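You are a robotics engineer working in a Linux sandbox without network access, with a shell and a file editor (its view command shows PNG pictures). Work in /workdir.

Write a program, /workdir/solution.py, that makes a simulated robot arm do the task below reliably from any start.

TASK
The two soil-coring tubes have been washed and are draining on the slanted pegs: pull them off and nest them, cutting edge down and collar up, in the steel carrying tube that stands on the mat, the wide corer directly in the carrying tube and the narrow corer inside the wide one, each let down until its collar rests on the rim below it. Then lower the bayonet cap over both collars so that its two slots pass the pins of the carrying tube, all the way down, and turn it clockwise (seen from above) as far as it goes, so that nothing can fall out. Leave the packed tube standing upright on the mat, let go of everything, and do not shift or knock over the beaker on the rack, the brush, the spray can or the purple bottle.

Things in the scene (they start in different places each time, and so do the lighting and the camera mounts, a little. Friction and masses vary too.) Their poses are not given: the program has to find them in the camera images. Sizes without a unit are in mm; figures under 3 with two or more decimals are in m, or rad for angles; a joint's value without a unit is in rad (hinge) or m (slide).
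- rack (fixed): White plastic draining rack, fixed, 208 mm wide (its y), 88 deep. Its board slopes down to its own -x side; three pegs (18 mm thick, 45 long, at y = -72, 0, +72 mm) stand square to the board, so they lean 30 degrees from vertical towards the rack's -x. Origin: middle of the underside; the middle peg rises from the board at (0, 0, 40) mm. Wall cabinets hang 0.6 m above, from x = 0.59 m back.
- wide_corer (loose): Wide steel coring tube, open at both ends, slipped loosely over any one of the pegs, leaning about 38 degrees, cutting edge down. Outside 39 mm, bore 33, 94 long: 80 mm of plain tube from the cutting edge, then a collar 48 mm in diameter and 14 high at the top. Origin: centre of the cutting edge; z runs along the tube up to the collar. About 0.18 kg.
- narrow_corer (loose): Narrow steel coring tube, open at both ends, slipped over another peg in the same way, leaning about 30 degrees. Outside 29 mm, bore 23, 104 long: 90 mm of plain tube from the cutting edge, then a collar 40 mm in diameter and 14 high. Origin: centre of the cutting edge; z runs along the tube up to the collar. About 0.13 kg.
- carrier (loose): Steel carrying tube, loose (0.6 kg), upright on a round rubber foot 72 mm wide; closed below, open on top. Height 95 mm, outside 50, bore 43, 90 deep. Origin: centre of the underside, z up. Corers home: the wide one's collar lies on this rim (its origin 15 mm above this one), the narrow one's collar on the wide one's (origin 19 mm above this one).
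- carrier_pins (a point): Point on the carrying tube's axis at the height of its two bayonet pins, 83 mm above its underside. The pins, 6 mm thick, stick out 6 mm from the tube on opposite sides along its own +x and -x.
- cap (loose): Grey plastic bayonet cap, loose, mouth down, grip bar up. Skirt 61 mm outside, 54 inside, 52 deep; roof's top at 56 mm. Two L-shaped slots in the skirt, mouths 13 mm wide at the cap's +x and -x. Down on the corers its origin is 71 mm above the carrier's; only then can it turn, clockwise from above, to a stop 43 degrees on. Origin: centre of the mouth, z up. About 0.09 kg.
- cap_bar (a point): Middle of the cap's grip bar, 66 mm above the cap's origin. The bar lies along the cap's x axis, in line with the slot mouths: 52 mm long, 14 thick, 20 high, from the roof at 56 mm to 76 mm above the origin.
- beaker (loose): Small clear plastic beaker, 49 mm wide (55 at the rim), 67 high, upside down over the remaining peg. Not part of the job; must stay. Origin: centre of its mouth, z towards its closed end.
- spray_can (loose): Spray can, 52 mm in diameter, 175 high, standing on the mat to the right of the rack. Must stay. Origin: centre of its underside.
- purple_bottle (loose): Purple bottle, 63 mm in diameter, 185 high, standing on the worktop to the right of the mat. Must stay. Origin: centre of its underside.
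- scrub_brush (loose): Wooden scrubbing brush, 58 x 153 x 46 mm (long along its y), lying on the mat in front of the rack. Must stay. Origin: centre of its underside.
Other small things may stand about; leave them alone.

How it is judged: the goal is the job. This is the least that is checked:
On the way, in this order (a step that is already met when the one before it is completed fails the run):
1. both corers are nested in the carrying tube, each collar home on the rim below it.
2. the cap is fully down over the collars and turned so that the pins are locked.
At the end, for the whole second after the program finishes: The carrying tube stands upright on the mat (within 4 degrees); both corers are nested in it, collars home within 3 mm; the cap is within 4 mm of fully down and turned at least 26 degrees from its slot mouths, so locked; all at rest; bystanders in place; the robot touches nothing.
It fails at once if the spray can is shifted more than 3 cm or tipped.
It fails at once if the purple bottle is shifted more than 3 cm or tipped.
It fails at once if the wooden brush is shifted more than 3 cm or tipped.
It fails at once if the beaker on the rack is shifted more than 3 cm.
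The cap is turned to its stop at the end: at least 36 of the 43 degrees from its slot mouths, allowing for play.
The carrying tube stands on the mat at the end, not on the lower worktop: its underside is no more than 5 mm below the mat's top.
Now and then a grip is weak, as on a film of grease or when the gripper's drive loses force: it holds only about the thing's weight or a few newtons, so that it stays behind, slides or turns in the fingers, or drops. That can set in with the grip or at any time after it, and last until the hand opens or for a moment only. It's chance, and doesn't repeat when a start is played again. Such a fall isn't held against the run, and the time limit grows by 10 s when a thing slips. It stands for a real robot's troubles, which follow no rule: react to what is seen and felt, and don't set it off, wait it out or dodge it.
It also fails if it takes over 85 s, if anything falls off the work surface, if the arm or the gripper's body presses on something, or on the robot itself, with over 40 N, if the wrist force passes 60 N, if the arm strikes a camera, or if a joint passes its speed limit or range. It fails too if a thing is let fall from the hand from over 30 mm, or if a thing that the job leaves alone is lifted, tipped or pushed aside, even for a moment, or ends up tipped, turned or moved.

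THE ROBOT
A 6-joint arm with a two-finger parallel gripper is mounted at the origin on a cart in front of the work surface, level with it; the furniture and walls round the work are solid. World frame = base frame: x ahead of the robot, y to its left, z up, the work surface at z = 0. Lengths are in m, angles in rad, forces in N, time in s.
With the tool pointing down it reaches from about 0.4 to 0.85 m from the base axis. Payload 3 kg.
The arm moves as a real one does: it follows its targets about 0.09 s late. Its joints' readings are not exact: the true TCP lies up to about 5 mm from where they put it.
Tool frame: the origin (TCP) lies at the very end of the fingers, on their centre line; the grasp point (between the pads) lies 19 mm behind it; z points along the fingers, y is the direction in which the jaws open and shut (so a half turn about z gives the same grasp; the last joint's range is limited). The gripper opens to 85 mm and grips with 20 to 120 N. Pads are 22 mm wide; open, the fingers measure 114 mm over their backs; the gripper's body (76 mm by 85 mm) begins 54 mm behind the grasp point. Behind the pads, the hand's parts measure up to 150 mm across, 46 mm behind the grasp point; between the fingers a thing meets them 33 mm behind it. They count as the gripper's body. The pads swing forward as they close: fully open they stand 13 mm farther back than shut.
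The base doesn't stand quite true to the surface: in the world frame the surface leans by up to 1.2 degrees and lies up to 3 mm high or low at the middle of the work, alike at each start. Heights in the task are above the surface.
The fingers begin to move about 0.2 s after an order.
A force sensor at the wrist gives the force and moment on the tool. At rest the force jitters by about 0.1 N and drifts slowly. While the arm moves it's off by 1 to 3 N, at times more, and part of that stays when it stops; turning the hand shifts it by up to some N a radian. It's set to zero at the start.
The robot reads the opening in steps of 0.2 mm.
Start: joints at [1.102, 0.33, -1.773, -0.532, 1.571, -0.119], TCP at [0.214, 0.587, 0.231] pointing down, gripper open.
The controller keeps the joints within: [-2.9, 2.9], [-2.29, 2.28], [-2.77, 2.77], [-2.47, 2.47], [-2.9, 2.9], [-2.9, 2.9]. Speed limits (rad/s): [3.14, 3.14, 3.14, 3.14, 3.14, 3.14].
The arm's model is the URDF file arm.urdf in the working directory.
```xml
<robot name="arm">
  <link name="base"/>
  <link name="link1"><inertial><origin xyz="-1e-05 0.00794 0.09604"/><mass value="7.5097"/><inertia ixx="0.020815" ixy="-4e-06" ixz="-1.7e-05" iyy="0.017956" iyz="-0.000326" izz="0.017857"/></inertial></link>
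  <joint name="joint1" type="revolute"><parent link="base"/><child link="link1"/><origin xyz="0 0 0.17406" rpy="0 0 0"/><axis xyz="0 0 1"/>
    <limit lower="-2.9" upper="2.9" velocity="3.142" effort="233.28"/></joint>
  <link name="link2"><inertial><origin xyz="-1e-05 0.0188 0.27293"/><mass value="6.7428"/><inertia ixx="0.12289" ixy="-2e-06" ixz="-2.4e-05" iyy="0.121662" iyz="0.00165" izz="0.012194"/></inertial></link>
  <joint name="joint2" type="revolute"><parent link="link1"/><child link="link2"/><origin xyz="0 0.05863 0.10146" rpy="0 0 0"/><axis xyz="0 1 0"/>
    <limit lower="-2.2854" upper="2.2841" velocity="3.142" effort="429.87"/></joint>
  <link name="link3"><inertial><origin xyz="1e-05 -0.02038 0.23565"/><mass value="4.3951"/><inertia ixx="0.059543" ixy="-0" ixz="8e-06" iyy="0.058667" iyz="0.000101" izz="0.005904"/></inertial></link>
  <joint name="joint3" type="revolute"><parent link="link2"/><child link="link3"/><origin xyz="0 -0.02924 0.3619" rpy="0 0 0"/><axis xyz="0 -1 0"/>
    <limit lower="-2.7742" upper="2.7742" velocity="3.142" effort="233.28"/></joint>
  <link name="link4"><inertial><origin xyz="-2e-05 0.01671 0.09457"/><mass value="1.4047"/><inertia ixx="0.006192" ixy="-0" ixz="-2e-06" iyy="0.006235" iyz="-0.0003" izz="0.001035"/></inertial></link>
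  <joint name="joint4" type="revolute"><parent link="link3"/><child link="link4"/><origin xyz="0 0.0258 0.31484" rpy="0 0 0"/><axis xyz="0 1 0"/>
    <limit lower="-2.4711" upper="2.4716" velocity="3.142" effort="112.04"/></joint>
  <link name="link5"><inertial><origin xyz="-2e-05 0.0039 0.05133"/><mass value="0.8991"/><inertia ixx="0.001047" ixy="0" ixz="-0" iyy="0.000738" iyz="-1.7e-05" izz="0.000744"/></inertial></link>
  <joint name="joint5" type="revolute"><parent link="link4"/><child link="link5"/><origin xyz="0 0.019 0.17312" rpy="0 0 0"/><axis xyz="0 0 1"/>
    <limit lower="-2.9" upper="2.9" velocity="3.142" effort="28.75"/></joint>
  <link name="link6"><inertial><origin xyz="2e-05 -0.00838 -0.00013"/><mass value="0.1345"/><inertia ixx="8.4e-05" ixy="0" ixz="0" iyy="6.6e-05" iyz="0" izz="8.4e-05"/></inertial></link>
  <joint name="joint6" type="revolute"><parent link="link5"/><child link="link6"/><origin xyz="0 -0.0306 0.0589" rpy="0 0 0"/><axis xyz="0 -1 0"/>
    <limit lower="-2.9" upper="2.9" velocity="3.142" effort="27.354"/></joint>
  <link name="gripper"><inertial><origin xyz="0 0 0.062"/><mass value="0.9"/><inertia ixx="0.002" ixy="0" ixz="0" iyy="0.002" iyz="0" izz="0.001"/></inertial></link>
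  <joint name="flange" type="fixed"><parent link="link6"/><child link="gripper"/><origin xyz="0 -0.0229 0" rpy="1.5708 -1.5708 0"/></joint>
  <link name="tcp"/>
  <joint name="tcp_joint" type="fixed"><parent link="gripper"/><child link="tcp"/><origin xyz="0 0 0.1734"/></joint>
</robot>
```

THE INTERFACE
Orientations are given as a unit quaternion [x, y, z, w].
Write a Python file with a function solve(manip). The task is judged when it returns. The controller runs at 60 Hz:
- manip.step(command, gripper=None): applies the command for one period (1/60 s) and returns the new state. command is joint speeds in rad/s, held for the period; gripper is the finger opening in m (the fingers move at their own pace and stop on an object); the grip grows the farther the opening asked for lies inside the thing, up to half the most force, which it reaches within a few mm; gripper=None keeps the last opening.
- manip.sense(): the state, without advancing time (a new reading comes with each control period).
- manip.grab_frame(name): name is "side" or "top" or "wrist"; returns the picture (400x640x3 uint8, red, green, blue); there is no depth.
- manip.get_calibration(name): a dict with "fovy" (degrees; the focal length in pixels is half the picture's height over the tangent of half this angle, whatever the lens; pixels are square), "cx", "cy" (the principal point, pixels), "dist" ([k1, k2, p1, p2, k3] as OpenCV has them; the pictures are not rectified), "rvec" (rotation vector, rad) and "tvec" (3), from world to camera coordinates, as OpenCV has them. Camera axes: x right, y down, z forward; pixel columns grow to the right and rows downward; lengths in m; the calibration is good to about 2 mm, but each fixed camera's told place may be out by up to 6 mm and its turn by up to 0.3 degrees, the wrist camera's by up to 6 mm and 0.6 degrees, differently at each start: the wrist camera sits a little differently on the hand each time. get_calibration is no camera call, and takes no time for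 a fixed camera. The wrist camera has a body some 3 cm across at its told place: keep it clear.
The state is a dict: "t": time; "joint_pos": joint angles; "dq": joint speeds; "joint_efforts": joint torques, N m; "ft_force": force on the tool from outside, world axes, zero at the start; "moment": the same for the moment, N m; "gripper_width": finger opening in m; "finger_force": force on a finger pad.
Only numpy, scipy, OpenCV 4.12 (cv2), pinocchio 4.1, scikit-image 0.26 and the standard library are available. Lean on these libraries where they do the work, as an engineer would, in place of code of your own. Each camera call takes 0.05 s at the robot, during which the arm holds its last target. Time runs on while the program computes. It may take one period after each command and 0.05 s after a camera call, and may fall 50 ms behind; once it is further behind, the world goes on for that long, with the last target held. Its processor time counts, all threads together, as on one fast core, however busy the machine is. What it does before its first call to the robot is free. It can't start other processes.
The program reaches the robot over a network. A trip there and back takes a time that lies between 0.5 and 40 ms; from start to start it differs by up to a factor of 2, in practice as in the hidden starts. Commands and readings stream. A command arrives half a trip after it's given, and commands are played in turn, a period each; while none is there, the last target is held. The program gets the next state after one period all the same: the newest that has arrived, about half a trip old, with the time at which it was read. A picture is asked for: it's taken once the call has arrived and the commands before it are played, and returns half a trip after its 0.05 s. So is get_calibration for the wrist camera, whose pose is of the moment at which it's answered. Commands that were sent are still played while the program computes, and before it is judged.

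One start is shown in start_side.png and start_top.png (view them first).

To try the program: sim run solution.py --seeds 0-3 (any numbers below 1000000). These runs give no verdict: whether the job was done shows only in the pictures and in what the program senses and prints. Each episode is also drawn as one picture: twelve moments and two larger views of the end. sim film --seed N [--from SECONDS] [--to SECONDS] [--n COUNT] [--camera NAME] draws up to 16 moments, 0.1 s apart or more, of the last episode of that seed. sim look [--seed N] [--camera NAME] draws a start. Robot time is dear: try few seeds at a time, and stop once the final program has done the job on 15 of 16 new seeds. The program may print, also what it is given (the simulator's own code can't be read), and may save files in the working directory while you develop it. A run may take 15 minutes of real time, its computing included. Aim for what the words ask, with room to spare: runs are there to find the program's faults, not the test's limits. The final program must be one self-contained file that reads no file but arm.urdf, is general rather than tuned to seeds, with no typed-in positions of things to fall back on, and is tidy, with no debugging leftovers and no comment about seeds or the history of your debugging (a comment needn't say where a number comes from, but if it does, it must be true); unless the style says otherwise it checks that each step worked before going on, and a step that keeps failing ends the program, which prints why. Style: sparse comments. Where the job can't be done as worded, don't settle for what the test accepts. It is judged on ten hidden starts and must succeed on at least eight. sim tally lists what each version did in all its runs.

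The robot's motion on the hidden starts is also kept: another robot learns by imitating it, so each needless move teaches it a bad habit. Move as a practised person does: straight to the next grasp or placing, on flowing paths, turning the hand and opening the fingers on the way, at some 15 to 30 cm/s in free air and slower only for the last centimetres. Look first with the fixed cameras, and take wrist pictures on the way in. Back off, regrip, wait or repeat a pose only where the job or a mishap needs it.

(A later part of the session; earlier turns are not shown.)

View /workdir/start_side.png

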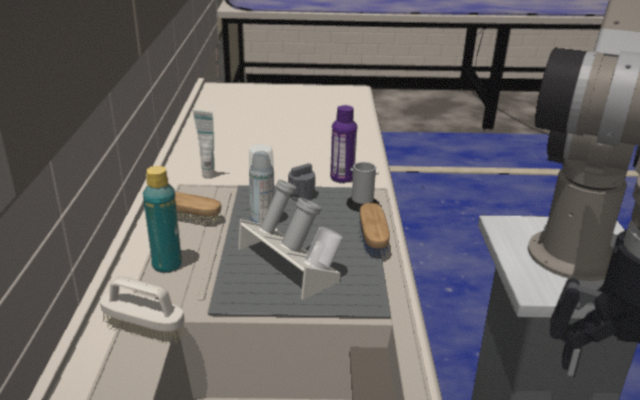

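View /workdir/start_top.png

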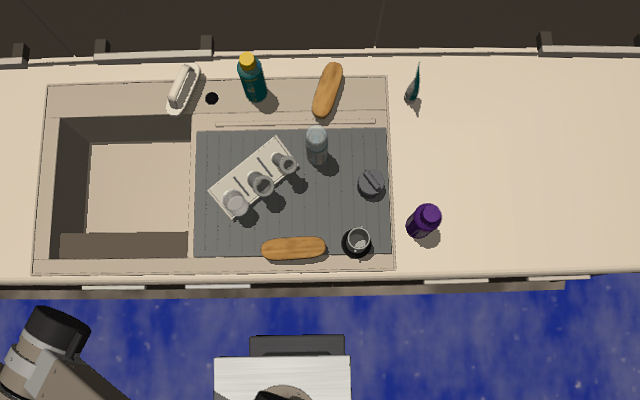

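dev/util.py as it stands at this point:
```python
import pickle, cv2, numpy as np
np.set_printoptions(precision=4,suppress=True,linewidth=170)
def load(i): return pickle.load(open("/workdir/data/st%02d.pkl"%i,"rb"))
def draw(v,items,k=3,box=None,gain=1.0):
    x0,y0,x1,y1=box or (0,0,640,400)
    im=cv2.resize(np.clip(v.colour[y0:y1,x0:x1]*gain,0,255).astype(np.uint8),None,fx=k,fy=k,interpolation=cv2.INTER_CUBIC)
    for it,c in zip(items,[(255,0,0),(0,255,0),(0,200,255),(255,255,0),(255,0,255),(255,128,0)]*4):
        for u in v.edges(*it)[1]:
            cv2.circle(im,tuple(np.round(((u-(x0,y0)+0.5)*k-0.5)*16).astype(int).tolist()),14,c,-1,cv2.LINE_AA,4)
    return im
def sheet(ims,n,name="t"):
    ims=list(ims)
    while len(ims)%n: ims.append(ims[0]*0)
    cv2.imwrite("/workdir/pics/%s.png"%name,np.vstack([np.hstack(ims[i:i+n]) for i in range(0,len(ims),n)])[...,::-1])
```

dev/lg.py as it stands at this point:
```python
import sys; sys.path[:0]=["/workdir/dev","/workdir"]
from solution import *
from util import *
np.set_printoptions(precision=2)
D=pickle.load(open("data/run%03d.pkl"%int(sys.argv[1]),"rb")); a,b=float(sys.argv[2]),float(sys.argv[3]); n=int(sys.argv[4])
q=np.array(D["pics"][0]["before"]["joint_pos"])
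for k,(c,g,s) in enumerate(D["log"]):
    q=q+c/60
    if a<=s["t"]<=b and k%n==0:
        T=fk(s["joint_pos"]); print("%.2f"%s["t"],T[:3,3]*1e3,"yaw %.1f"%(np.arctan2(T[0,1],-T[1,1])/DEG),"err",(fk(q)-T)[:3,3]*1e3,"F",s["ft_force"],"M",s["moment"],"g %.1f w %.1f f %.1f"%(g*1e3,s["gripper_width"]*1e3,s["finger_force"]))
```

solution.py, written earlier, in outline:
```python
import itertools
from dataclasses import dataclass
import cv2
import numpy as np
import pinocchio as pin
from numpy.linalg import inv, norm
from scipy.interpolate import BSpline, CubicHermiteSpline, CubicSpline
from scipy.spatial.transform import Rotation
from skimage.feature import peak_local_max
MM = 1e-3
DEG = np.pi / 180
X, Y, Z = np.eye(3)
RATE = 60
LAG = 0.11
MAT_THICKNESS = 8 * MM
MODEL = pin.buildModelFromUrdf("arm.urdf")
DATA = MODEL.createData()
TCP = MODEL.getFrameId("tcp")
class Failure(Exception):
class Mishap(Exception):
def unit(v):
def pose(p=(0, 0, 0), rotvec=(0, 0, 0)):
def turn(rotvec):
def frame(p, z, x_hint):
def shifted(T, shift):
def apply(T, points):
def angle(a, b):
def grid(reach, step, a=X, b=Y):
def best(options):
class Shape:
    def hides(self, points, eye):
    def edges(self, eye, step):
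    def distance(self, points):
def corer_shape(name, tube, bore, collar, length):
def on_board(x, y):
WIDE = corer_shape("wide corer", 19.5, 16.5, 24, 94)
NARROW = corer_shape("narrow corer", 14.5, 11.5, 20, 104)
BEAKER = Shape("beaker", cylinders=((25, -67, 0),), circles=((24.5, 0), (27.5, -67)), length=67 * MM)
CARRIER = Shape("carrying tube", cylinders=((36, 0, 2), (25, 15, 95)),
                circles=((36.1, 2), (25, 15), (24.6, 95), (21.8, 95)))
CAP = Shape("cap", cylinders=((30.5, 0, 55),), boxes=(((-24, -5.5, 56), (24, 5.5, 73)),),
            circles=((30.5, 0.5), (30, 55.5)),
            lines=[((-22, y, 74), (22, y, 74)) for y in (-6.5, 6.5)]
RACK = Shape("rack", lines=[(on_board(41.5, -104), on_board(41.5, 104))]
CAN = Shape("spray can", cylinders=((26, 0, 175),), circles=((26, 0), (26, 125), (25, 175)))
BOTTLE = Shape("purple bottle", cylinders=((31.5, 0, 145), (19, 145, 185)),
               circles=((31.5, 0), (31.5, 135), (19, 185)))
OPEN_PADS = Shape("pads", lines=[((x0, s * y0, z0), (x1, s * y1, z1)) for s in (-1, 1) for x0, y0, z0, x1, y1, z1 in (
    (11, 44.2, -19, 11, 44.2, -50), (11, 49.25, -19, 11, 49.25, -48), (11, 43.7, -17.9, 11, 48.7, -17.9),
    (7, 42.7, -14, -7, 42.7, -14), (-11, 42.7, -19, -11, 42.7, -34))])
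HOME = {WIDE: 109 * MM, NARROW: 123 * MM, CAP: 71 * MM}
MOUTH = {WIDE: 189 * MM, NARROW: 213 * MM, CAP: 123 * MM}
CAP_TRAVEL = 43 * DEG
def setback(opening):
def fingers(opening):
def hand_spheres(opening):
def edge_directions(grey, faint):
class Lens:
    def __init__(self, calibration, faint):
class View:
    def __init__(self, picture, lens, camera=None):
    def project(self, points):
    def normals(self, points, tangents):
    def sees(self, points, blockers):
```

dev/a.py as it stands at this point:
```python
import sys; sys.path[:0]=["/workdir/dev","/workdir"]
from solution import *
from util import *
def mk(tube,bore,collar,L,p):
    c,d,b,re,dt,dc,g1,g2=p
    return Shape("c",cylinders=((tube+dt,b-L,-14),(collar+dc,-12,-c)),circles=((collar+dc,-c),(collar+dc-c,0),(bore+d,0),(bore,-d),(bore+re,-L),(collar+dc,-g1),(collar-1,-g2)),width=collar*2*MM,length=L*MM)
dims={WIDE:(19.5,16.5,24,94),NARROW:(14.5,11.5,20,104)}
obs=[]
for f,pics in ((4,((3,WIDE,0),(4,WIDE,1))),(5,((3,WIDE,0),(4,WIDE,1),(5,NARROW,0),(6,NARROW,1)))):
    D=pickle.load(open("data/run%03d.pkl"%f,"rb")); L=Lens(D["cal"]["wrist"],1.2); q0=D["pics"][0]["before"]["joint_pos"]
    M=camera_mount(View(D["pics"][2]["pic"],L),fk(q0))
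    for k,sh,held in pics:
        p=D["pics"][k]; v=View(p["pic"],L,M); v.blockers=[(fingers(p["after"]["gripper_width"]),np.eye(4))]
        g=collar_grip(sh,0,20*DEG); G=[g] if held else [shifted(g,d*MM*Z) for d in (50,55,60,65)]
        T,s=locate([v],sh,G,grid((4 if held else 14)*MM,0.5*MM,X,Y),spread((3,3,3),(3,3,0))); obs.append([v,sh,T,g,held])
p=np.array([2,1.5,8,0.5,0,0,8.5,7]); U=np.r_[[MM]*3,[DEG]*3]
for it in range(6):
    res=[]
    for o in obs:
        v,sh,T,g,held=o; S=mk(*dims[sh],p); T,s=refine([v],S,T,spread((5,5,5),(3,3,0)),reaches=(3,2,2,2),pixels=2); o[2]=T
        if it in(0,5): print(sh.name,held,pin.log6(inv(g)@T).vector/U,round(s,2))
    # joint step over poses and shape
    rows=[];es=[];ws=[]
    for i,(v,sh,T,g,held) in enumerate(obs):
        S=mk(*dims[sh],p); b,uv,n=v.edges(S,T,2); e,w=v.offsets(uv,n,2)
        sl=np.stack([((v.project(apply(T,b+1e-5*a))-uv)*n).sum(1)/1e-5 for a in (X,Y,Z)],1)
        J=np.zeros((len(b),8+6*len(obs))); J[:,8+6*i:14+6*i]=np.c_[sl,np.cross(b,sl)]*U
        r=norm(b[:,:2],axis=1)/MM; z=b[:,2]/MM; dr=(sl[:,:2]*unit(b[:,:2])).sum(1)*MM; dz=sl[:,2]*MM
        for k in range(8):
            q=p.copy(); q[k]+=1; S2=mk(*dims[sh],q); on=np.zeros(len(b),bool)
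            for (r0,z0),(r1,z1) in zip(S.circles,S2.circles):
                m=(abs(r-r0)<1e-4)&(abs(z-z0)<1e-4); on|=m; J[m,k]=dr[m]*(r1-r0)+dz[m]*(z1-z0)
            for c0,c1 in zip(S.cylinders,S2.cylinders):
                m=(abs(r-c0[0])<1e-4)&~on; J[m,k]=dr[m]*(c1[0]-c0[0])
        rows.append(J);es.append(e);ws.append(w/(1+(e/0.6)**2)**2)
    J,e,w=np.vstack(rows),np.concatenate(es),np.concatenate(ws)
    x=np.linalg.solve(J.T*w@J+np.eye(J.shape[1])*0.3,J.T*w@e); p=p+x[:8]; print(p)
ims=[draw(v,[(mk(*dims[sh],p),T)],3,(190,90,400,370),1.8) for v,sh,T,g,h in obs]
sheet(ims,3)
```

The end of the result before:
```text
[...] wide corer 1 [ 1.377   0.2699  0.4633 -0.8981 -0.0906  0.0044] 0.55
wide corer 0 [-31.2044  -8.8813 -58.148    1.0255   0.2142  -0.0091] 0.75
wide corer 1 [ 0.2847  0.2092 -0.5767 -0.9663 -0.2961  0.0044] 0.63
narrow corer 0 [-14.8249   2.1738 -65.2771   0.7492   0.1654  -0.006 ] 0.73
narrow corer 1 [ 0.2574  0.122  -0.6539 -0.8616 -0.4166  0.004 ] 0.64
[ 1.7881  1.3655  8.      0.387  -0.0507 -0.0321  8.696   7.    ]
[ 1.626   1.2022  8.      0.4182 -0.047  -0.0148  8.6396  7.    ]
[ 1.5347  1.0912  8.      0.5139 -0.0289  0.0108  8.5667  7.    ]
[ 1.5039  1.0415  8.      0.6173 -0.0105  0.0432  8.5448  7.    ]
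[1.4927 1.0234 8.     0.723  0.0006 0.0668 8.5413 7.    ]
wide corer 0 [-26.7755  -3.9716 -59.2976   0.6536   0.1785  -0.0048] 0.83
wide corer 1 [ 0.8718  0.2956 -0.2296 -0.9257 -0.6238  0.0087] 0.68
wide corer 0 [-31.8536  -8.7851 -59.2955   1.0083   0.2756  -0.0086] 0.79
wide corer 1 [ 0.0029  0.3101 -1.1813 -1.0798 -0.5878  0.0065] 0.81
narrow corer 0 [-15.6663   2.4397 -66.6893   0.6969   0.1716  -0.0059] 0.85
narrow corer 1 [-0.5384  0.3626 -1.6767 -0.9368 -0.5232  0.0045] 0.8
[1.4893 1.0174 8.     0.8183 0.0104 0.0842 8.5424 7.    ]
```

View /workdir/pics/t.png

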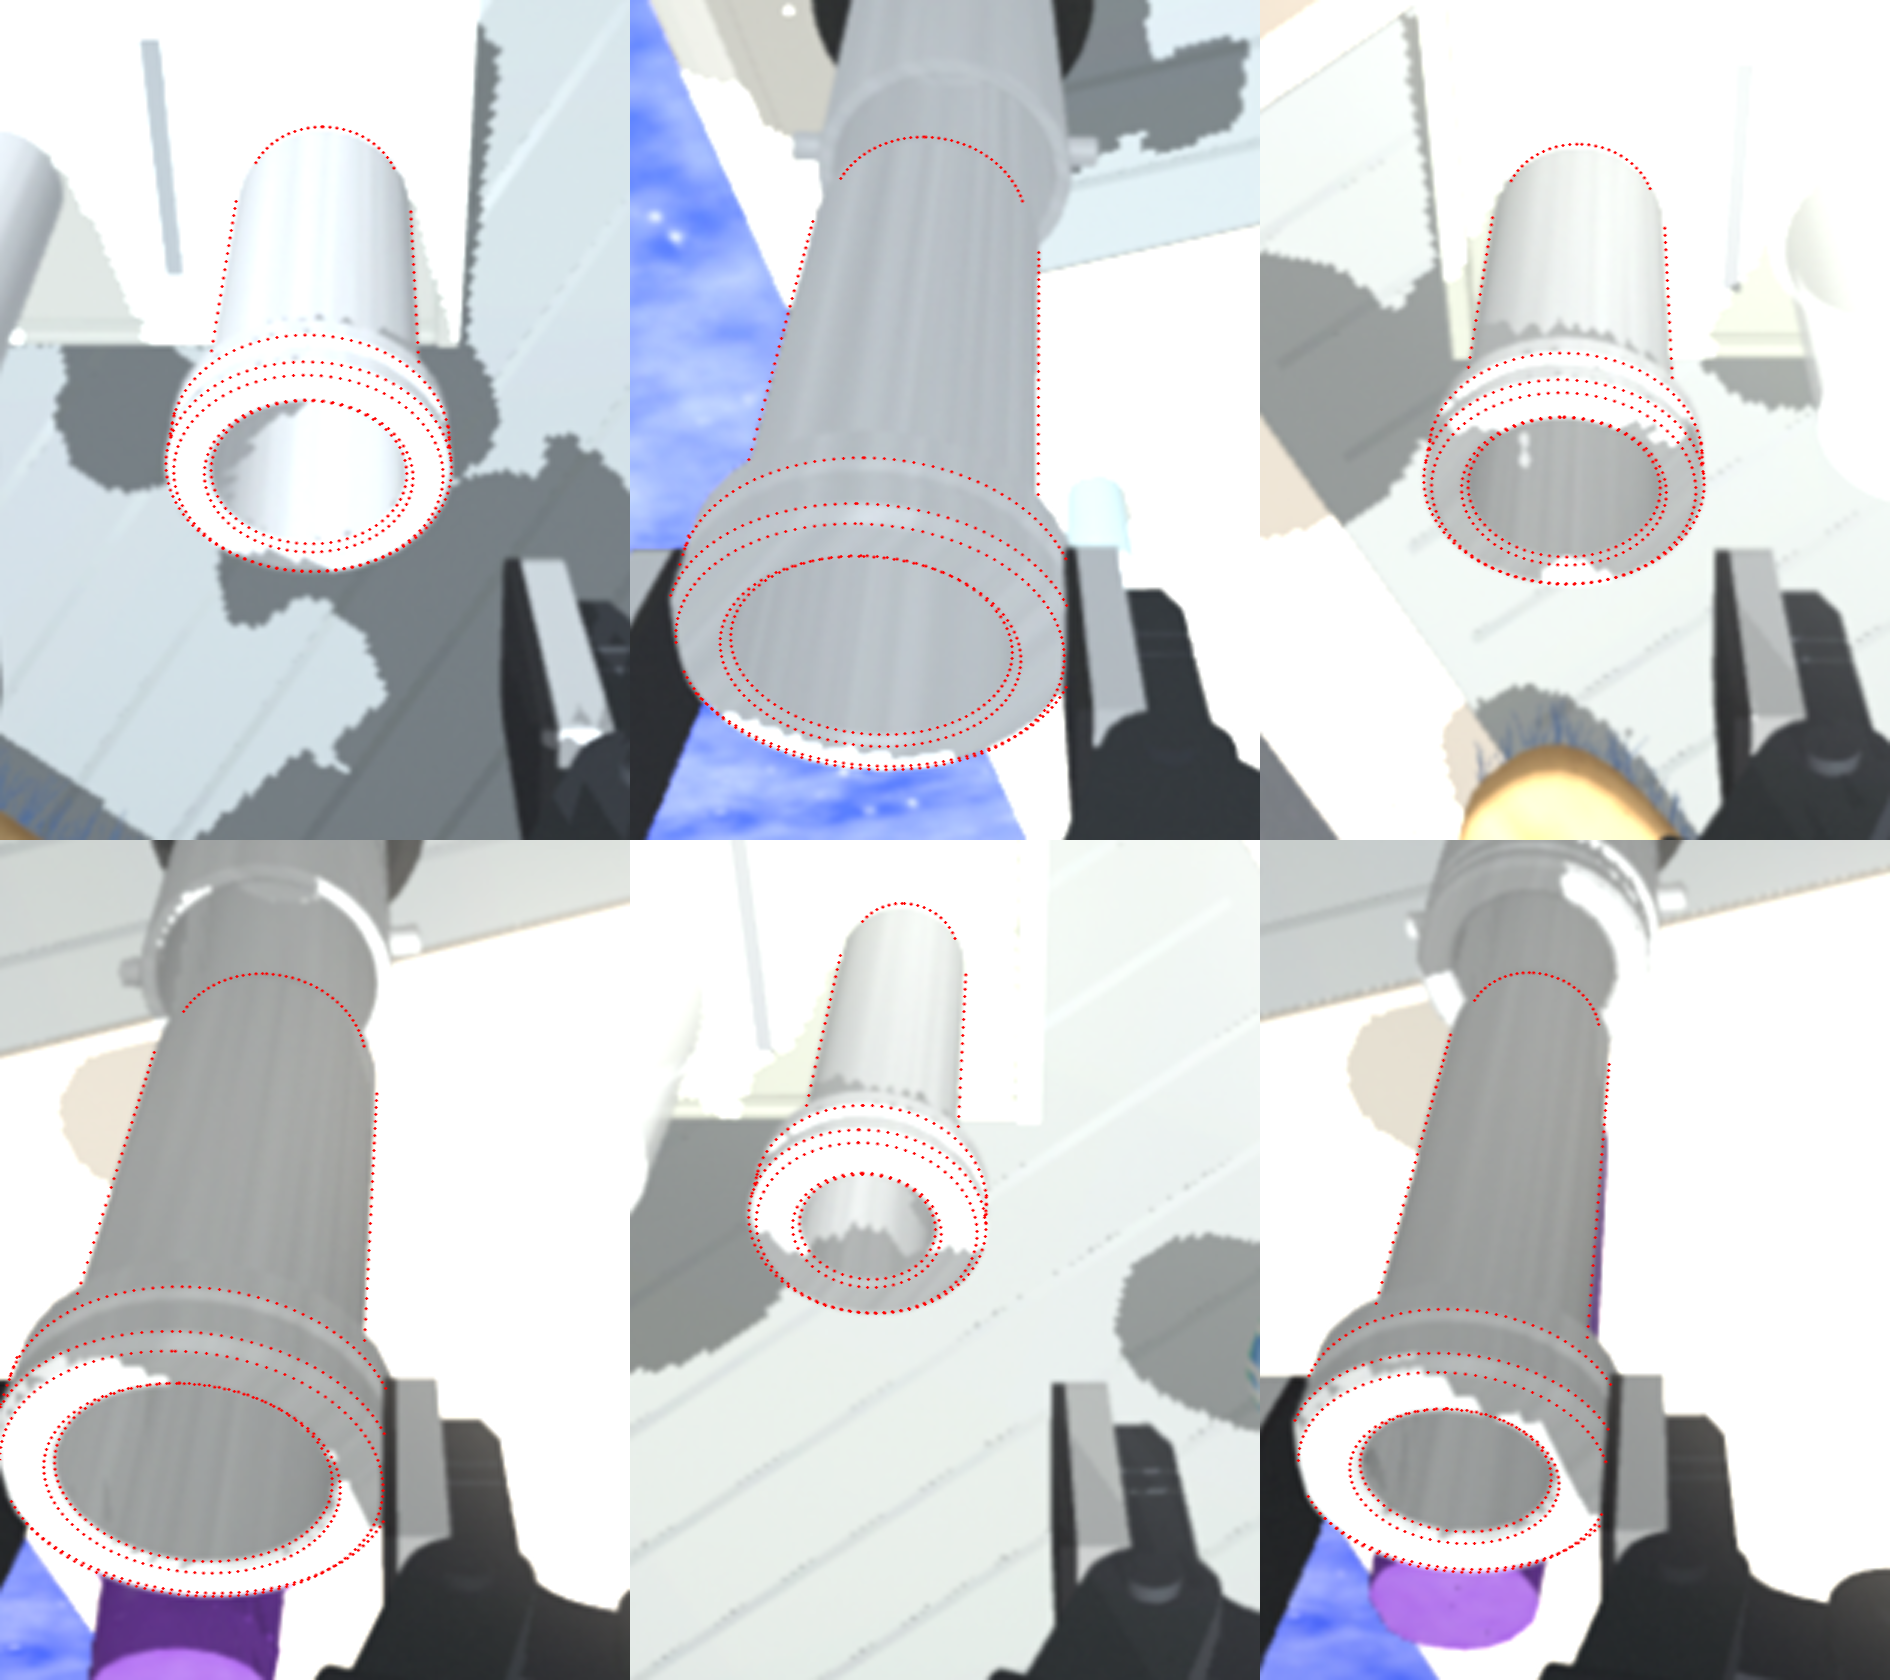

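```bash
cd /workdir; cat > dev/bundle.py <<'E'
import sys; sys.path[:0]=["/workdir/dev","/workdir"]
from solution import *
from util import *
U=np.r_[[MM]*3,[DEG]*3]
def bundle(obs,mk,p,sig,its=8,pw=0.05):
    n_=len(p)
    for it in range(its):
        rows=[];es=[];ws=[];sh=[]
        for i,o in enumerate(obs):
            v=o[0]; S=mk(p); T,s=refine([v],S,o[1],sig,reaches=(3,2,2),pixels=2); o[1]=T; sh.append(round(s,2))
            b,uv,n=v.edges(S,T,2); e,w=v.offsets(uv,n,2)
            sl=np.stack([((v.project(apply(T,b+1e-5*a))-uv)*n).sum(1)/1e-5 for a in (X,Y,Z)],1)
            J=np.zeros((len(b),n_+6*len(obs))); J[:,n_+6*i:n_+6+6*i]=np.c_[sl,np.cross(b,sl)]*sig
            r=norm(b[:,:2],axis=1)/MM; z=b[:,2]/MM; dr=(sl[:,:2]*unit(b[:,:2])).sum(1)*MM; dz=sl[:,2]*MM
            for k in range(n_):
                q=p.copy(); q[k]+=1; S2=mk(q); on=np.zeros(len(b),bool)
                for (r0,z0),(r1,z1) in zip(S.circles,S2.circles):
                    m=(abs(r-r0)<1e-4)&(abs(z-z0)<1e-4); on|=m; J[m,k]=dr[m]*(r1-r0)+dz[m]*(z1-z0)
                for c0,c1 in zip(S.cylinders,S2.cylinders):
                    m=(abs(r-c0[0])<1e-4)&~on; J[m,k]=dr[m]*(c1[0]-c0[0])
                for l0,l1 in zip(np.array(S.lines),np.array(S2.lines)):
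                    m=norm(np.cross(b/MM-l0[0],unit(l0[1]-l0[0])),axis=1)<1e-4; J[m,k]=sl[m]@(l1[0]-l0[0])*MM
            rows.append(J);es.append(e);ws.append(w/(1+(e/0.6)**2)**2)
        J,e,w=np.vstack(rows),np.concatenate(es),np.concatenate(ws)
        x=np.linalg.solve(J.T*w@J+np.eye(J.shape[1])*pw,J.T*w@e); p=p+x[:n_]; print(p,np.mean(sh).round(3))
    return p
E
cat > dev/a.py <<'E'
from bundle import *
obs=[];caps=[]
for f in ("ex001","ex002","ex003","run004","run005"):
    D=pickle.load(open("data/%s.pkl"%f,"rb")); L=Lens(D["cal"]["wrist"],1.2); q0=D["pics"][0]["before"]["joint_pos"]
    M=camera_mount(View(D["pics"][2]["pic"],L),fk(q0))
    S,_=survey(*(View(D["pics"][k]["pic"],Lens(D["cal"][n],2.5)) for k,n in enumerate(("top","side"))))
    for k,p in enumerate(D["pics"][3:]):
        h=fk(p["after"]["joint_pos"]); v=View(p["pic"],L,h@M); v.blockers=[(fingers(p["after"]["gripper_width"]),h)]
        if f[0]=="r" and k==1: v.blockers.append((WIDE,h@collar_grip(WIDE,0,20*DEG)))
        if f[0]=="e" or k==1:
            T,s=locate([v],CARRIER,[shifted(S[CARRIER],d*MM*Z) for d in (-4,0,4)],grid(18*MM,MM),spread((9,9,9),(1,1,0)))
            if s>0.7: obs.append([v,T,f,T])
        if f=="run005" and k==5: T,s=locate([v],CAP,[h@bar_grip(0)],grid(3*MM,MM,h[:3,0],Z),spread((9,9,9),(1,1,1)))
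        else: T,s=locate([v],CAP,[S[CAP]@turn(a*DEG*Z) for a in (-8,0,8)],grid(18*MM,MM),spread((9,9,5),(1,1,8)))
        if s>0.5 and len(v.edges(CAP,T)[0])>120: caps.append([v,T,f])
mk=lambda p:Shape("c",cylinders=((p[0],0,p[1]),(25,p[2],94.5)),circles=((p[0],p[1]),(25,p[2]),(p[3],94.5),(p[4],p[5])))
p=bundle(obs,mk,np.array([36,2,15,25,21.5,94.5]),spread((9,9,9),(2,2,0)))
for v,T,f,T0 in obs: print(f,apply(T,0.095*Z)*1e3,T[:3,2],(apply(T,0.095*Z)-apply(T0,0.095*Z))*1e3)
mc=lambda p:Shape("cap",cylinders=((p[0],0,p[3]),),boxes=CAP.boxes,circles=((p[0],p[1]),(p[2],p[3])),lines=[((-21,y,p[5]),(21,y,p[5])) for y in (-p[4],p[4])]+[((x,-3,p[5]),(x,3,p[5])) for x in (-p[6],p[6])])
p=bundle(caps,mc,np.array([30.5,0.5,30,55.5,6.5,74,25.5]),spread((9,9,9),(1,1,5)),pw=1)
ims=[]
for v,T,f in caps[-12:]:
    u=np.clip(v.project(apply(T,0.04*Z)).astype(int),85,[555,315]); ims.append(draw(v,[(mc(p),T)],3,(u[0]-85,u[1]-85,u[0]+85,u[1]+85),1.6))
sheet(ims,4)
E
python dev/a.py
```

View /workdir/pics/t.png

```text
[36.0499  2.4355 16.0542 24.9832 21.6697 94.6462] 0.833
[36.0564  2.7411 16.4627 24.9229 21.7825 94.6367] 0.885
[36.0573  2.5935 16.3889 24.8119 21.8542 94.4816] 0.921
[36.0765  2.0513 15.9517 24.6952 21.8577 94.3946] 0.934
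[36.0993  1.5548 15.5334 24.6137 21.8407 94.3709] 0.933
[36.1099  1.1821 15.2401 24.5514 21.8151 94.3681] 0.936
[36.121   0.9043 15.0064 24.5098 21.7945 94.3727] 0.934
[36.124   0.7608 14.8954 24.484  21.7816 94.3831] 0.932
ex001 [ 406.2424 -176.4441  105.8705] [ 0.0267 -0.0039  0.9996] [ 0.2379 -0.0326  0.8465]
ex001 [ 415.1448 -176.8144  115.2784] [0.057  0.0046 0.9984] [ 5.7036 -0.03    3.2063]
ex002 [ 418.941  -209.1438  104.6287] [ 0.019  -0.0019  0.9998] [0.1197 0.0147 0.5589]
ex002 [ 418.895  -209.366   104.9641] [ 0.016  -0.0059  0.9999] [-0.0177 -0.1704  1.1583]
ex002 [ 418.5965 -209.2655  105.4281] [ 0.0185 -0.0079  0.9998] [-0.0102 -0.2222  0.9081]
ex002 [ 419.3765 -209.7713  105.8467] [0.0199 0.0026 0.9998] [ 0.1738 -0.0148  0.768 ]
ex002 [ 419.5424 -209.1812  105.2949] [0.0131 0.003  0.9999] [0.0405 0.1977 0.897 ]
ex002 [ 418.8602 -208.7535  105.778 ] [0.0211 0.0036 0.9998] [0.074  0.124  1.1952]
ex003 [ 537.103  -188.401   104.1382] [ 0.0238 -0.0015  0.9997] [ 0.1961 -0.0302  1.108 ]
ex003 [ 537.2581 -188.2394  104.6323] [ 0.0145 -0.0089  0.9999] [-0.0184 -0.1541  1.003 ]
ex003 [ 537.1596 -188.0232  104.1934] [ 0.0182 -0.0104  0.9998] [ 0.0003 -0.1592  0.8339]
ex003 [ 537.3644 -188.6315  104.6978] [0.0239 0.0017 0.9997] [ 0.253  -0.0054  0.9328]
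ex003 [ 537.9103 -188.6102  104.478 ] [0.0138 0.0095 0.9999] [0.093  0.2962 1.0215]
ex003 [ 537.2797 -188.47    104.1321] [0.0199 0.0056 0.9998] [0.0815 0.1165 1.252 ]
ex003 [ 537.6932 -188.4952  104.1229] [0.0113 0.0043 0.9999] [-0.0645  0.1659  0.9331]
ex003 [ 537.0088 -188.8751  105.032 ] [0.0169 0.0064 0.9998] [0.0678 0.1908 1.4271]
run004 [ 405.9554 -176.2524  102.909 ] [0.021  0.0099 0.9997] [0.0831 0.1792 0.8974]
run005 [ 527.056  -218.8689  101.4019] [0.0192 0.0085 0.9998] [0.0837 0.1811 0.7821]
[30.5382  0.5275 29.9843 55.4818  6.5328 73.9925 25.4833] 0.799
[30.5684  0.5296 29.9672 55.4777  6.5528 73.9989 25.4444] 0.802
[30.5932  0.5275 29.9515 55.4863  6.5702 73.9952 25.4087] 0.802
[30.6156  0.5256 29.9405 55.4884  6.577  73.9974 25.3661] 0.803
[30.6349  0.5133 29.9273 55.4953  6.5783 74.0073 25.3266] 0.802
[30.6568  0.4937 29.9123 55.5037  6.578  74.0249 25.2822] 0.807
[30.6753  0.4759 29.8981 55.5118  6.5785 74.0398 25.2334] 0.809
[30.6911  0.4585 29.8861 55.5232  6.5812 74.0506 25.1978] 0.808
```

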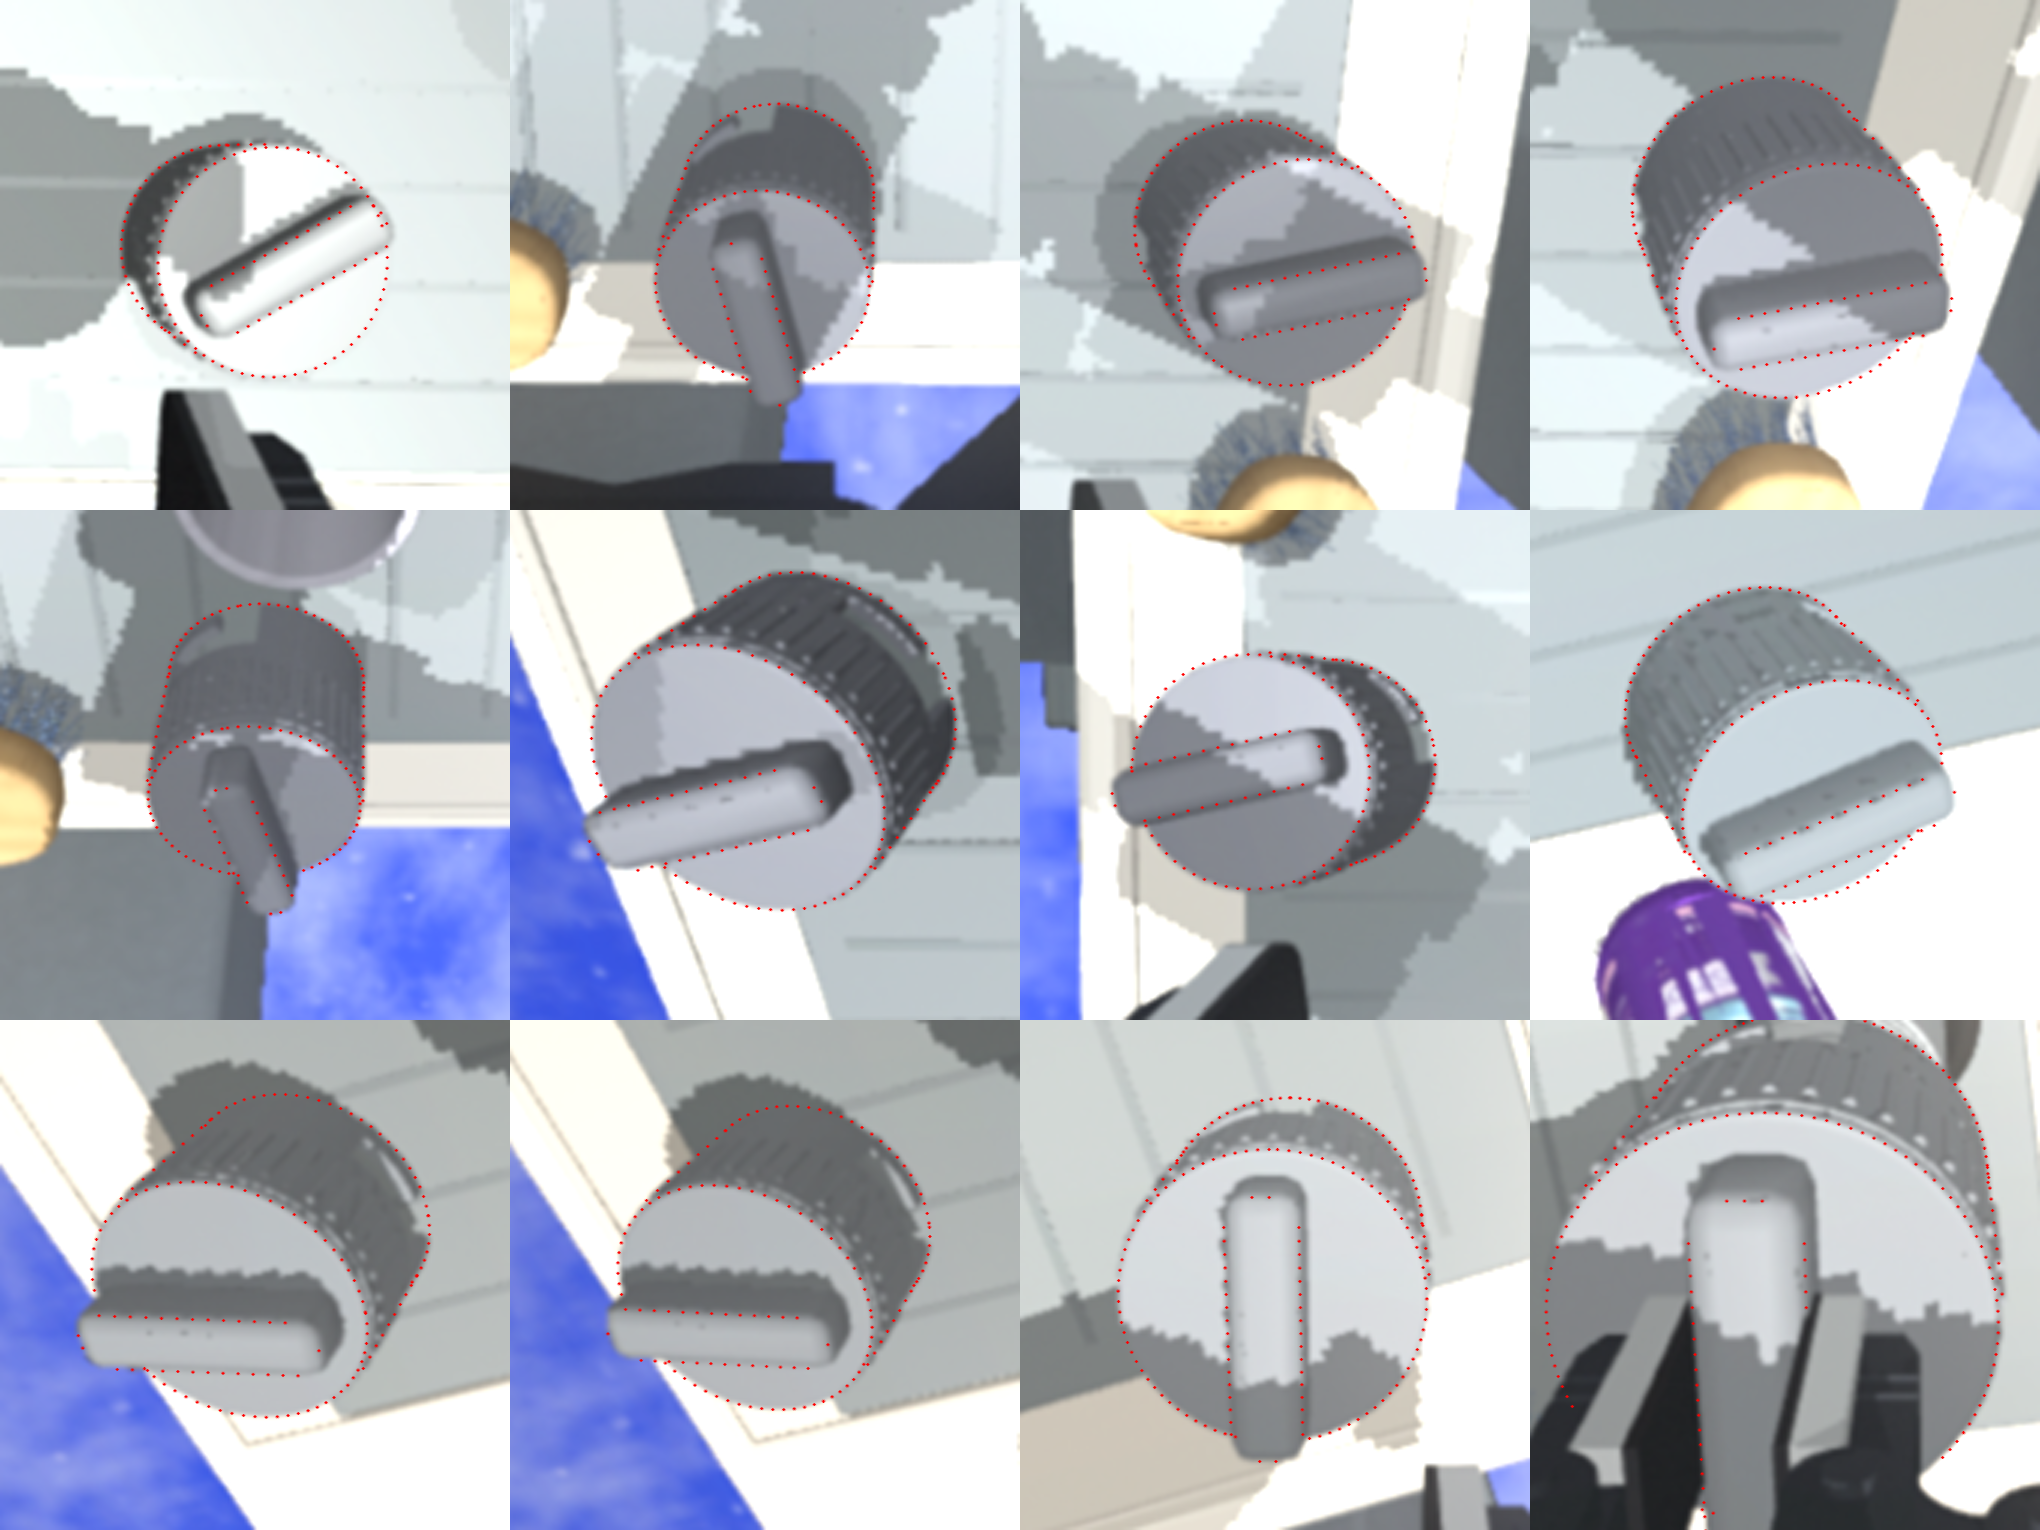

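```bash
cd /workdir; python dev/lg.py 5 20.5 26.5 8 | cut -c1-40,70-200; python dev/lg.py 5 17.5 18.7 3
```

```text
20.59 [ 437.19 -202.39  197.79] yaw 1.5 [-1.73 -1.5   0.57] M [ 0.02 -0.03 -0.  ] g 54.0 w 53.9 f 0.0
20.73 [ 420.   -203.23  182.57] yaw -11.F [-1.85 -0.63  1.24] M [ 0.02  0.05 -0.02] g 54.0 w 53.9 f 0.0
20.86 [ 411.88 -203.96  160.81] yaw -16.F [-2.09 -0.52 -0.34] M [ 0.01  0.03 -0.01] g 54.0 w 53.9 f 0.0
21.07 [ 409.82 -204.09  143.  ] yaw -18.-1.72 -0.05  0.76] M [ 0.01  0.   -0.02] g 32.0 w 53.9 f 0.0
21.21 [ 409.8  -204.44  133.79] yaw -18.F [-1.91  0.41  0.07] M [ 0.01  0.01 -0.01] g 32.0 w 53.9 f 0.0
21.34 [ 409.24 -204.59  118.43] yaw -18.F [-1.2   0.34 -0.05] M [ 0.   -0.   -0.01] g 32.0 w 37.1 f 0.0
21.48 [ 408.83 -204.64  102.42] yaw -18.F [-1.15  0.33 -0.2 ] M [ 0.    0.   -0.01] g 32.0 w 32.0 f 0.0
21.61 [ 408.47 -204.66   88.05] yaw -18.-2.08 -0.16 -0.02] M [ 0.01  0.01 -0.01] g 32.0 w 32.0 f 0.0
21.74 [ 408.26 -204.67   78.54] yaw -18.-1.53 -0.09  0.2 ] M [ 0.02 -0.01 -0.  ] g 32.0 w 32.0 f 0.0
21.88 [ 408.12 -204.72   73.16] yaw -18.-1.35 -0.04 -0.04] M [ 0.   -0.01 -0.02] g 2.0 w 32.0 f 0.0
22.01 [ 407.99 -204.72   71.73] yaw -18.-1.4   0.25 -0.2 ] M [ 0.01 -0.   -0.01] g 2.0 w 32.0 f 0.0
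22.14 [ 407.97 -204.75   71.63] yaw -18.-1.36  0.33 -0.16] M [ 0.01  0.01 -0.  ] g 2.0 w 17.4 f 0.0
22.27 [ 408.23 -204.8    71.86] yaw -18.-1.6  -0.2   2.54] M [ 0.01  0.08 -0.  ] g 2.0 w 12.2 f 61.3
22.41 [ 407.45 -204.24   73.78] yaw -18.-1.23  0.03 -1.79] M [ 0.01 -0.02 -0.  ] g 2.0 w 12.2 f 60.9
22.54 [ 404.66 -202.23   83.91] yaw -18.-2.19  1.1  -2.61] M [ 0.08  0.09 -0.01] g 2.0 w 12.9 f 38.4
22.68 [ 404.4  -202.05  104.36] yaw -18.-0.69 -0.4  -1.13] M [ 0.01 -0.   -0.  ] g 2.0 w 12.9 f 37.2
22.81 [ 404.84 -202.37  133.45] yaw -18.-1.17  0.39 -0.96] M [ 0.01 -0.   -0.01] g 2.0 w 12.9 f 37.2
22.94 [ 405.42 -202.78  166.03] yaw -18.-1.55  0.88  0.2 ] M [ 0.02  0.02 -0.01] g 2.0 w 12.9 f 37.2
23.07 [ 409.55 -205.67  196.47] yaw -18.-2.34  0.32 -0.85] M [-0.04  0.07  0.  ] g 2.0 w 12.9 f 37.2
23.21 [ 422.57 -208.71  218.54] yaw -17.-1.13  0.21 -1.65] M [ 0.02  0.06 -0.01] g 2.0 w 12.9 f 37.2
23.34 [ 446.53 -212.08  233.95] yaw -15.-3.28  0.1  -0.04] M [ 0.02  0.05 -0.  ] g 2.0 w 12.9 f 37.2
23.48 [ 476.78 -215.74  237.82] yaw -12.-0.35 -0.52 -1.07] M [ 0.   -0.03 -0.01] g 2.0 w 12.9 f 37.2
23.61 [ 501.87 -218.6   237.76] yaw -10.-0.96 -0.18 -0.32] M [ 0.01 -0.05 -0.01] g 2.0 w 12.9 f 37.2
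23.74 [ 518.54 -220.42  236.09] yaw -8.71.09 -0.58 -0.85] M [-0.01 -0.03  0.  ] g 2.0 w 12.9 f 37.2
23.88 [ 525.14 -219.14  230.58] yaw -8.02.22  1.18 -2.71] M [ 0.06  0.09 -0.01] g 2.0 w 12.9 f 37.2
24.01 [ 530.3  -220.02  225.58] yaw -7.70.78  0.72 -0.36] M [-0.   -0.03 -0.  ] g 2.0 w 12.9 f 37.2
24.31 [ 529.86 -218.32  215.65] yaw -7.60.8  -0.2  -0.01] M [ 0.01  0.01 -0.  ] g 2.0 w 12.9 f 37.2
24.44 [ 529.29 -218.    207.54] yaw -7.50.98 -0.01 -0.79] M [ 0.01  0.01 -0.01] g 2.0 w 12.9 f 37.2
24.57 [ 529.34 -216.89  200.72] yaw -7.51.13  0.42 -1.32] M [ 0.05 -0.02 -0.  ] g 2.0 w 12.9 f 37.2
24.71 [ 528.73 -218.4   198.08] yaw -7.61.24  0.56 -1.06] M [ 0.01 -0.01 -0.  ] g 2.0 w 12.9 f 37.2
24.84 [ 528.21 -219.92  197.  ] yaw -7.81.4   0.13 -0.45] M [-0.   -0.01 -0.  ] g 2.0 w 12.9 f 37.2
24.98 [ 527.91 -220.36  192.39] yaw -7.80.99 -0.36 -1.39] M [ 0. -0. -0.] g 2.0 w 12.9 f 37.2
25.11 [ 527.73 -220.22  186.31] yaw -7.80.83  0.11 -0.37] M [0.01 0.01 0.  ] g 2.0 w 12.9 f 37.2
25.24 [ 527.64 -220.14  180.29] yaw -7.81.3  -0.13 -0.56] M [ 0.01  0.   -0.01] g 2.0 w 12.9 f 37.2
25.38 [ 527.56 -220.07  174.29] yaw -7.81.53  0.46 -0.97] M [ 0.  0. -0.] g 2.0 w 12.9 f 37.2
25.51 [ 527.47 -220.01  168.29] yaw -7.81.02  0.36 -1.46] M [ 0.    0.01 -0.  ] g 2.0 w 12.9 f 37.2
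25.64 [ 527.36 -219.94  162.98] yaw -7.91.14 -0.1  -0.95] M [ 0.01  0.01 -0.  ] g 2.0 w 12.9 f 37.2
25.77 [ 527.33 -219.91  159.29] yaw -8.01.44  0.41 -0.82] M [ 0.   -0.   -0.02] g 2.0 w 12.9 f 37.2
25.91 [ 527.32 -219.8   155.98] yaw -8.11.23  0.02 -0.98] M [-0.02  0.01 -0.  ] g 2.0 w 12.9 f 37.2
26.04 [ 527.77 -218.52  152.61] yaw -8.00.98  0.   -0.68] M [ 0.01 -0.01 -0.01] g 2.0 w 12.9 f 37.2
26.18 [ 527.92 -217.91  148.92] yaw -7.91.1   0.29 -1.13] M [ 0.01 -0.   -0.01] g 2.0 w 12.9 f 37.2
26.31 [ 527.84 -217.84  146.03] yaw -7.90.85  0.01 -1.14] M [-0.   -0.   -0.01] g 2.0 w 12.9 f 37.2
26.44 [ 527.85 -217.84  144.62] yaw -7.91.25  0.07 -0.92] M [ 0.    0.   -0.01] g 2.0 w 12.9 f 37.2
17.54 [ 526.93 -222.53  208.63] yaw 75.0 err [ 0.08  0.99 -3.71] F [ 0.26  0.87 -0.75] M [ 0.31 -0.1  -0.  ] g 28.0 w 36.7 f 60.2
17.59 [ 526.92 -222.53  207.33] yaw 75.0 err [ 0.07  1.01 -4.41] F [ 0.25  0.77 -0.78] M [ 0.3  -0.08  0.01] g 28.0 w 36.7 f 60.2
17.64 [ 526.91 -222.53  205.8 ] yaw 75.0 err [ 0.04  1.02 -5.51] F [-0.09  0.52 -0.82] M [ 0.3  -0.09  0.01] g 28.0 w 36.7 f 60.2
17.69 [ 526.91 -222.53  203.86] yaw 75.0 err [-0.    1.03 -7.  ] F [ 0.42  0.98 -0.64] M [ 0.29 -0.1  -0.  ] g 28.0 w 36.7 f 60.2
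17.74 [ 526.89 -222.52  201.32] yaw 75.0 err [-0.06  1.01 -8.96] F [ 0.1   1.4  -0.46] M [ 0.29 -0.09 -0.01] g 28.0 w 36.7 f 60.2
17.79 [ 526.98 -222.28  197.89] yaw 75.0 err [ -0.23   0.73 -10.96] F [ 0.47  0.5  -0.51] M [ 0.3  -0.09 -0.  ] g 28.0 w 36.7 f 60.2
17.84 [ 526.96 -222.2   193.54] yaw 75.0 err [ -0.33   0.58 -12.11] F [ 0.48  0.86 -0.33] M [ 0.3  -0.09 -0.  ] g 28.0 w 36.7 f 60.2
17.89 [ 526.87 -222.17  188.46] yaw 75.0 err [ -0.36   0.46 -12.53] F [ 0.82  1.12 -0.13] M [ 0.31 -0.09 -0.01] g 28.0 w 36.7 f 60.2
17.94 [ 526.77 -222.13  183.05] yaw 75.0 err [ -0.37   0.32 -12.63] F [ 1.03  0.85 -0.99] M [ 0.3  -0.09  0.  ] g 28.0 w 36.7 f 60.2
17.99 [ 526.69 -222.09  177.57] yaw 75.0 err [ -0.4    0.17 -12.64] F [ 0.33  0.5  -0.74] M [ 0.3 -0.1  0. ] g 28.0 w 36.7 f 60.2
18.04 [ 526.61 -222.06  172.07] yaw 75.0 err [ -0.44   0.02 -12.63] F [ 0.41  1.04 -0.97] M [ 0.3 -0.1 -0. ] g 28.0 w 36.7 f 60.2
18.09 [ 526.55 -222.04  166.57] yaw 75.0 err [ -0.5   -0.15 -12.63] F [ 1.1   0.02 -0.71] M [ 0.31 -0.1  -0.  ] g 28.0 w 36.7 f 60.2
18.14 [ 526.5  -222.02  161.07] yaw 75.0 err [ -0.57  -0.32 -12.64] F [ 0.51  0.61 -0.83] M [ 0.3  -0.09  0.  ] g 28.0 w 36.7 f 60.2
18.19 [ 526.45 -222.    155.57] yaw 75.0 err [ -0.64  -0.51 -12.48] F [ 0.8   0.65 -0.1 ] M [ 0.31 -0.09 -0.01] g 28.0 w 36.7 f 60.2
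18.24 [ 526.4  -221.97  150.1 ] yaw 75.0 err [ -0.7   -0.69 -11.51] F [ 0.72  0.99 -0.19] M [ 0.32 -0.1   0.  ] g 28.0 w 36.7 f 60.2
18.29 [ 526.32 -221.94  144.86] yaw 75.0 err [ -0.73  -0.89 -10.  ] F [ 0.45  0.59 -1.39] M [ 0.31 -0.1  -0.01] g 28.0 w 36.7 f 60.2
18.34 [ 526.24 -221.91  140.21] yaw 75.0 err [-0.75 -1.1  -8.43] F [ 0.81  1.03 -0.89] M [ 0.33 -0.1  -0.01] g 28.0 w 36.7 f 60.2
18.39 [ 526.03 -222.29  136.28] yaw 75.0 err [-0.62 -0.88 -6.94] F [ 0.96  0.36 -1.23] M [ 0.31 -0.09 -0.01] g 28.0 w 36.7 f 60.2
18.44 [ 525.86 -222.7   133.05] yaw 75.0 err [-0.49 -0.58 -5.5 ] F [ 0.15  0.69 -0.64] M [ 0.31 -0.09  0.  ] g 28.0 w 36.7 f 60.2
18.49 [ 525.72 -223.03  130.49] yaw 75.0 err [-0.38 -0.28 -4.25] F [-0.22  0.71 -0.71] M [ 0.3  -0.09  0.  ] g 28.0 w 36.7 f 60.2
18.54 [ 525.63 -223.28  128.55] yaw 75.0 err [-0.3  -0.03 -3.28] F [-0.13  0.35 -0.62] M [ 0.31 -0.09  0.01] g 28.0 w 36.7 f 60.2
18.59 [ 525.59 -223.44  127.12] yaw 75.0 err [-0.25  0.16 -2.56] F [ 0.13  0.72 -1.2 ] M [ 0.31 -0.09 -0.01] g 28.0 w 36.7 f 60.2
18.64 [ 525.57 -223.52  126.08] yaw 75.0 err [-0.22  0.3  -2.04] F [ 0.41  0.29 -0.69] M [ 0.31 -0.09 -0.01] g 28.0 w 36.7 f 60.2
18.69 [ 525.58 -223.55  125.32] yaw 75.0 err [-0.21  0.39 -1.69] F [ 0.47  0.16 -0.76] M [ 0.3  -0.09 -0.01] g 28.0 w 36.7 f 60.2
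```

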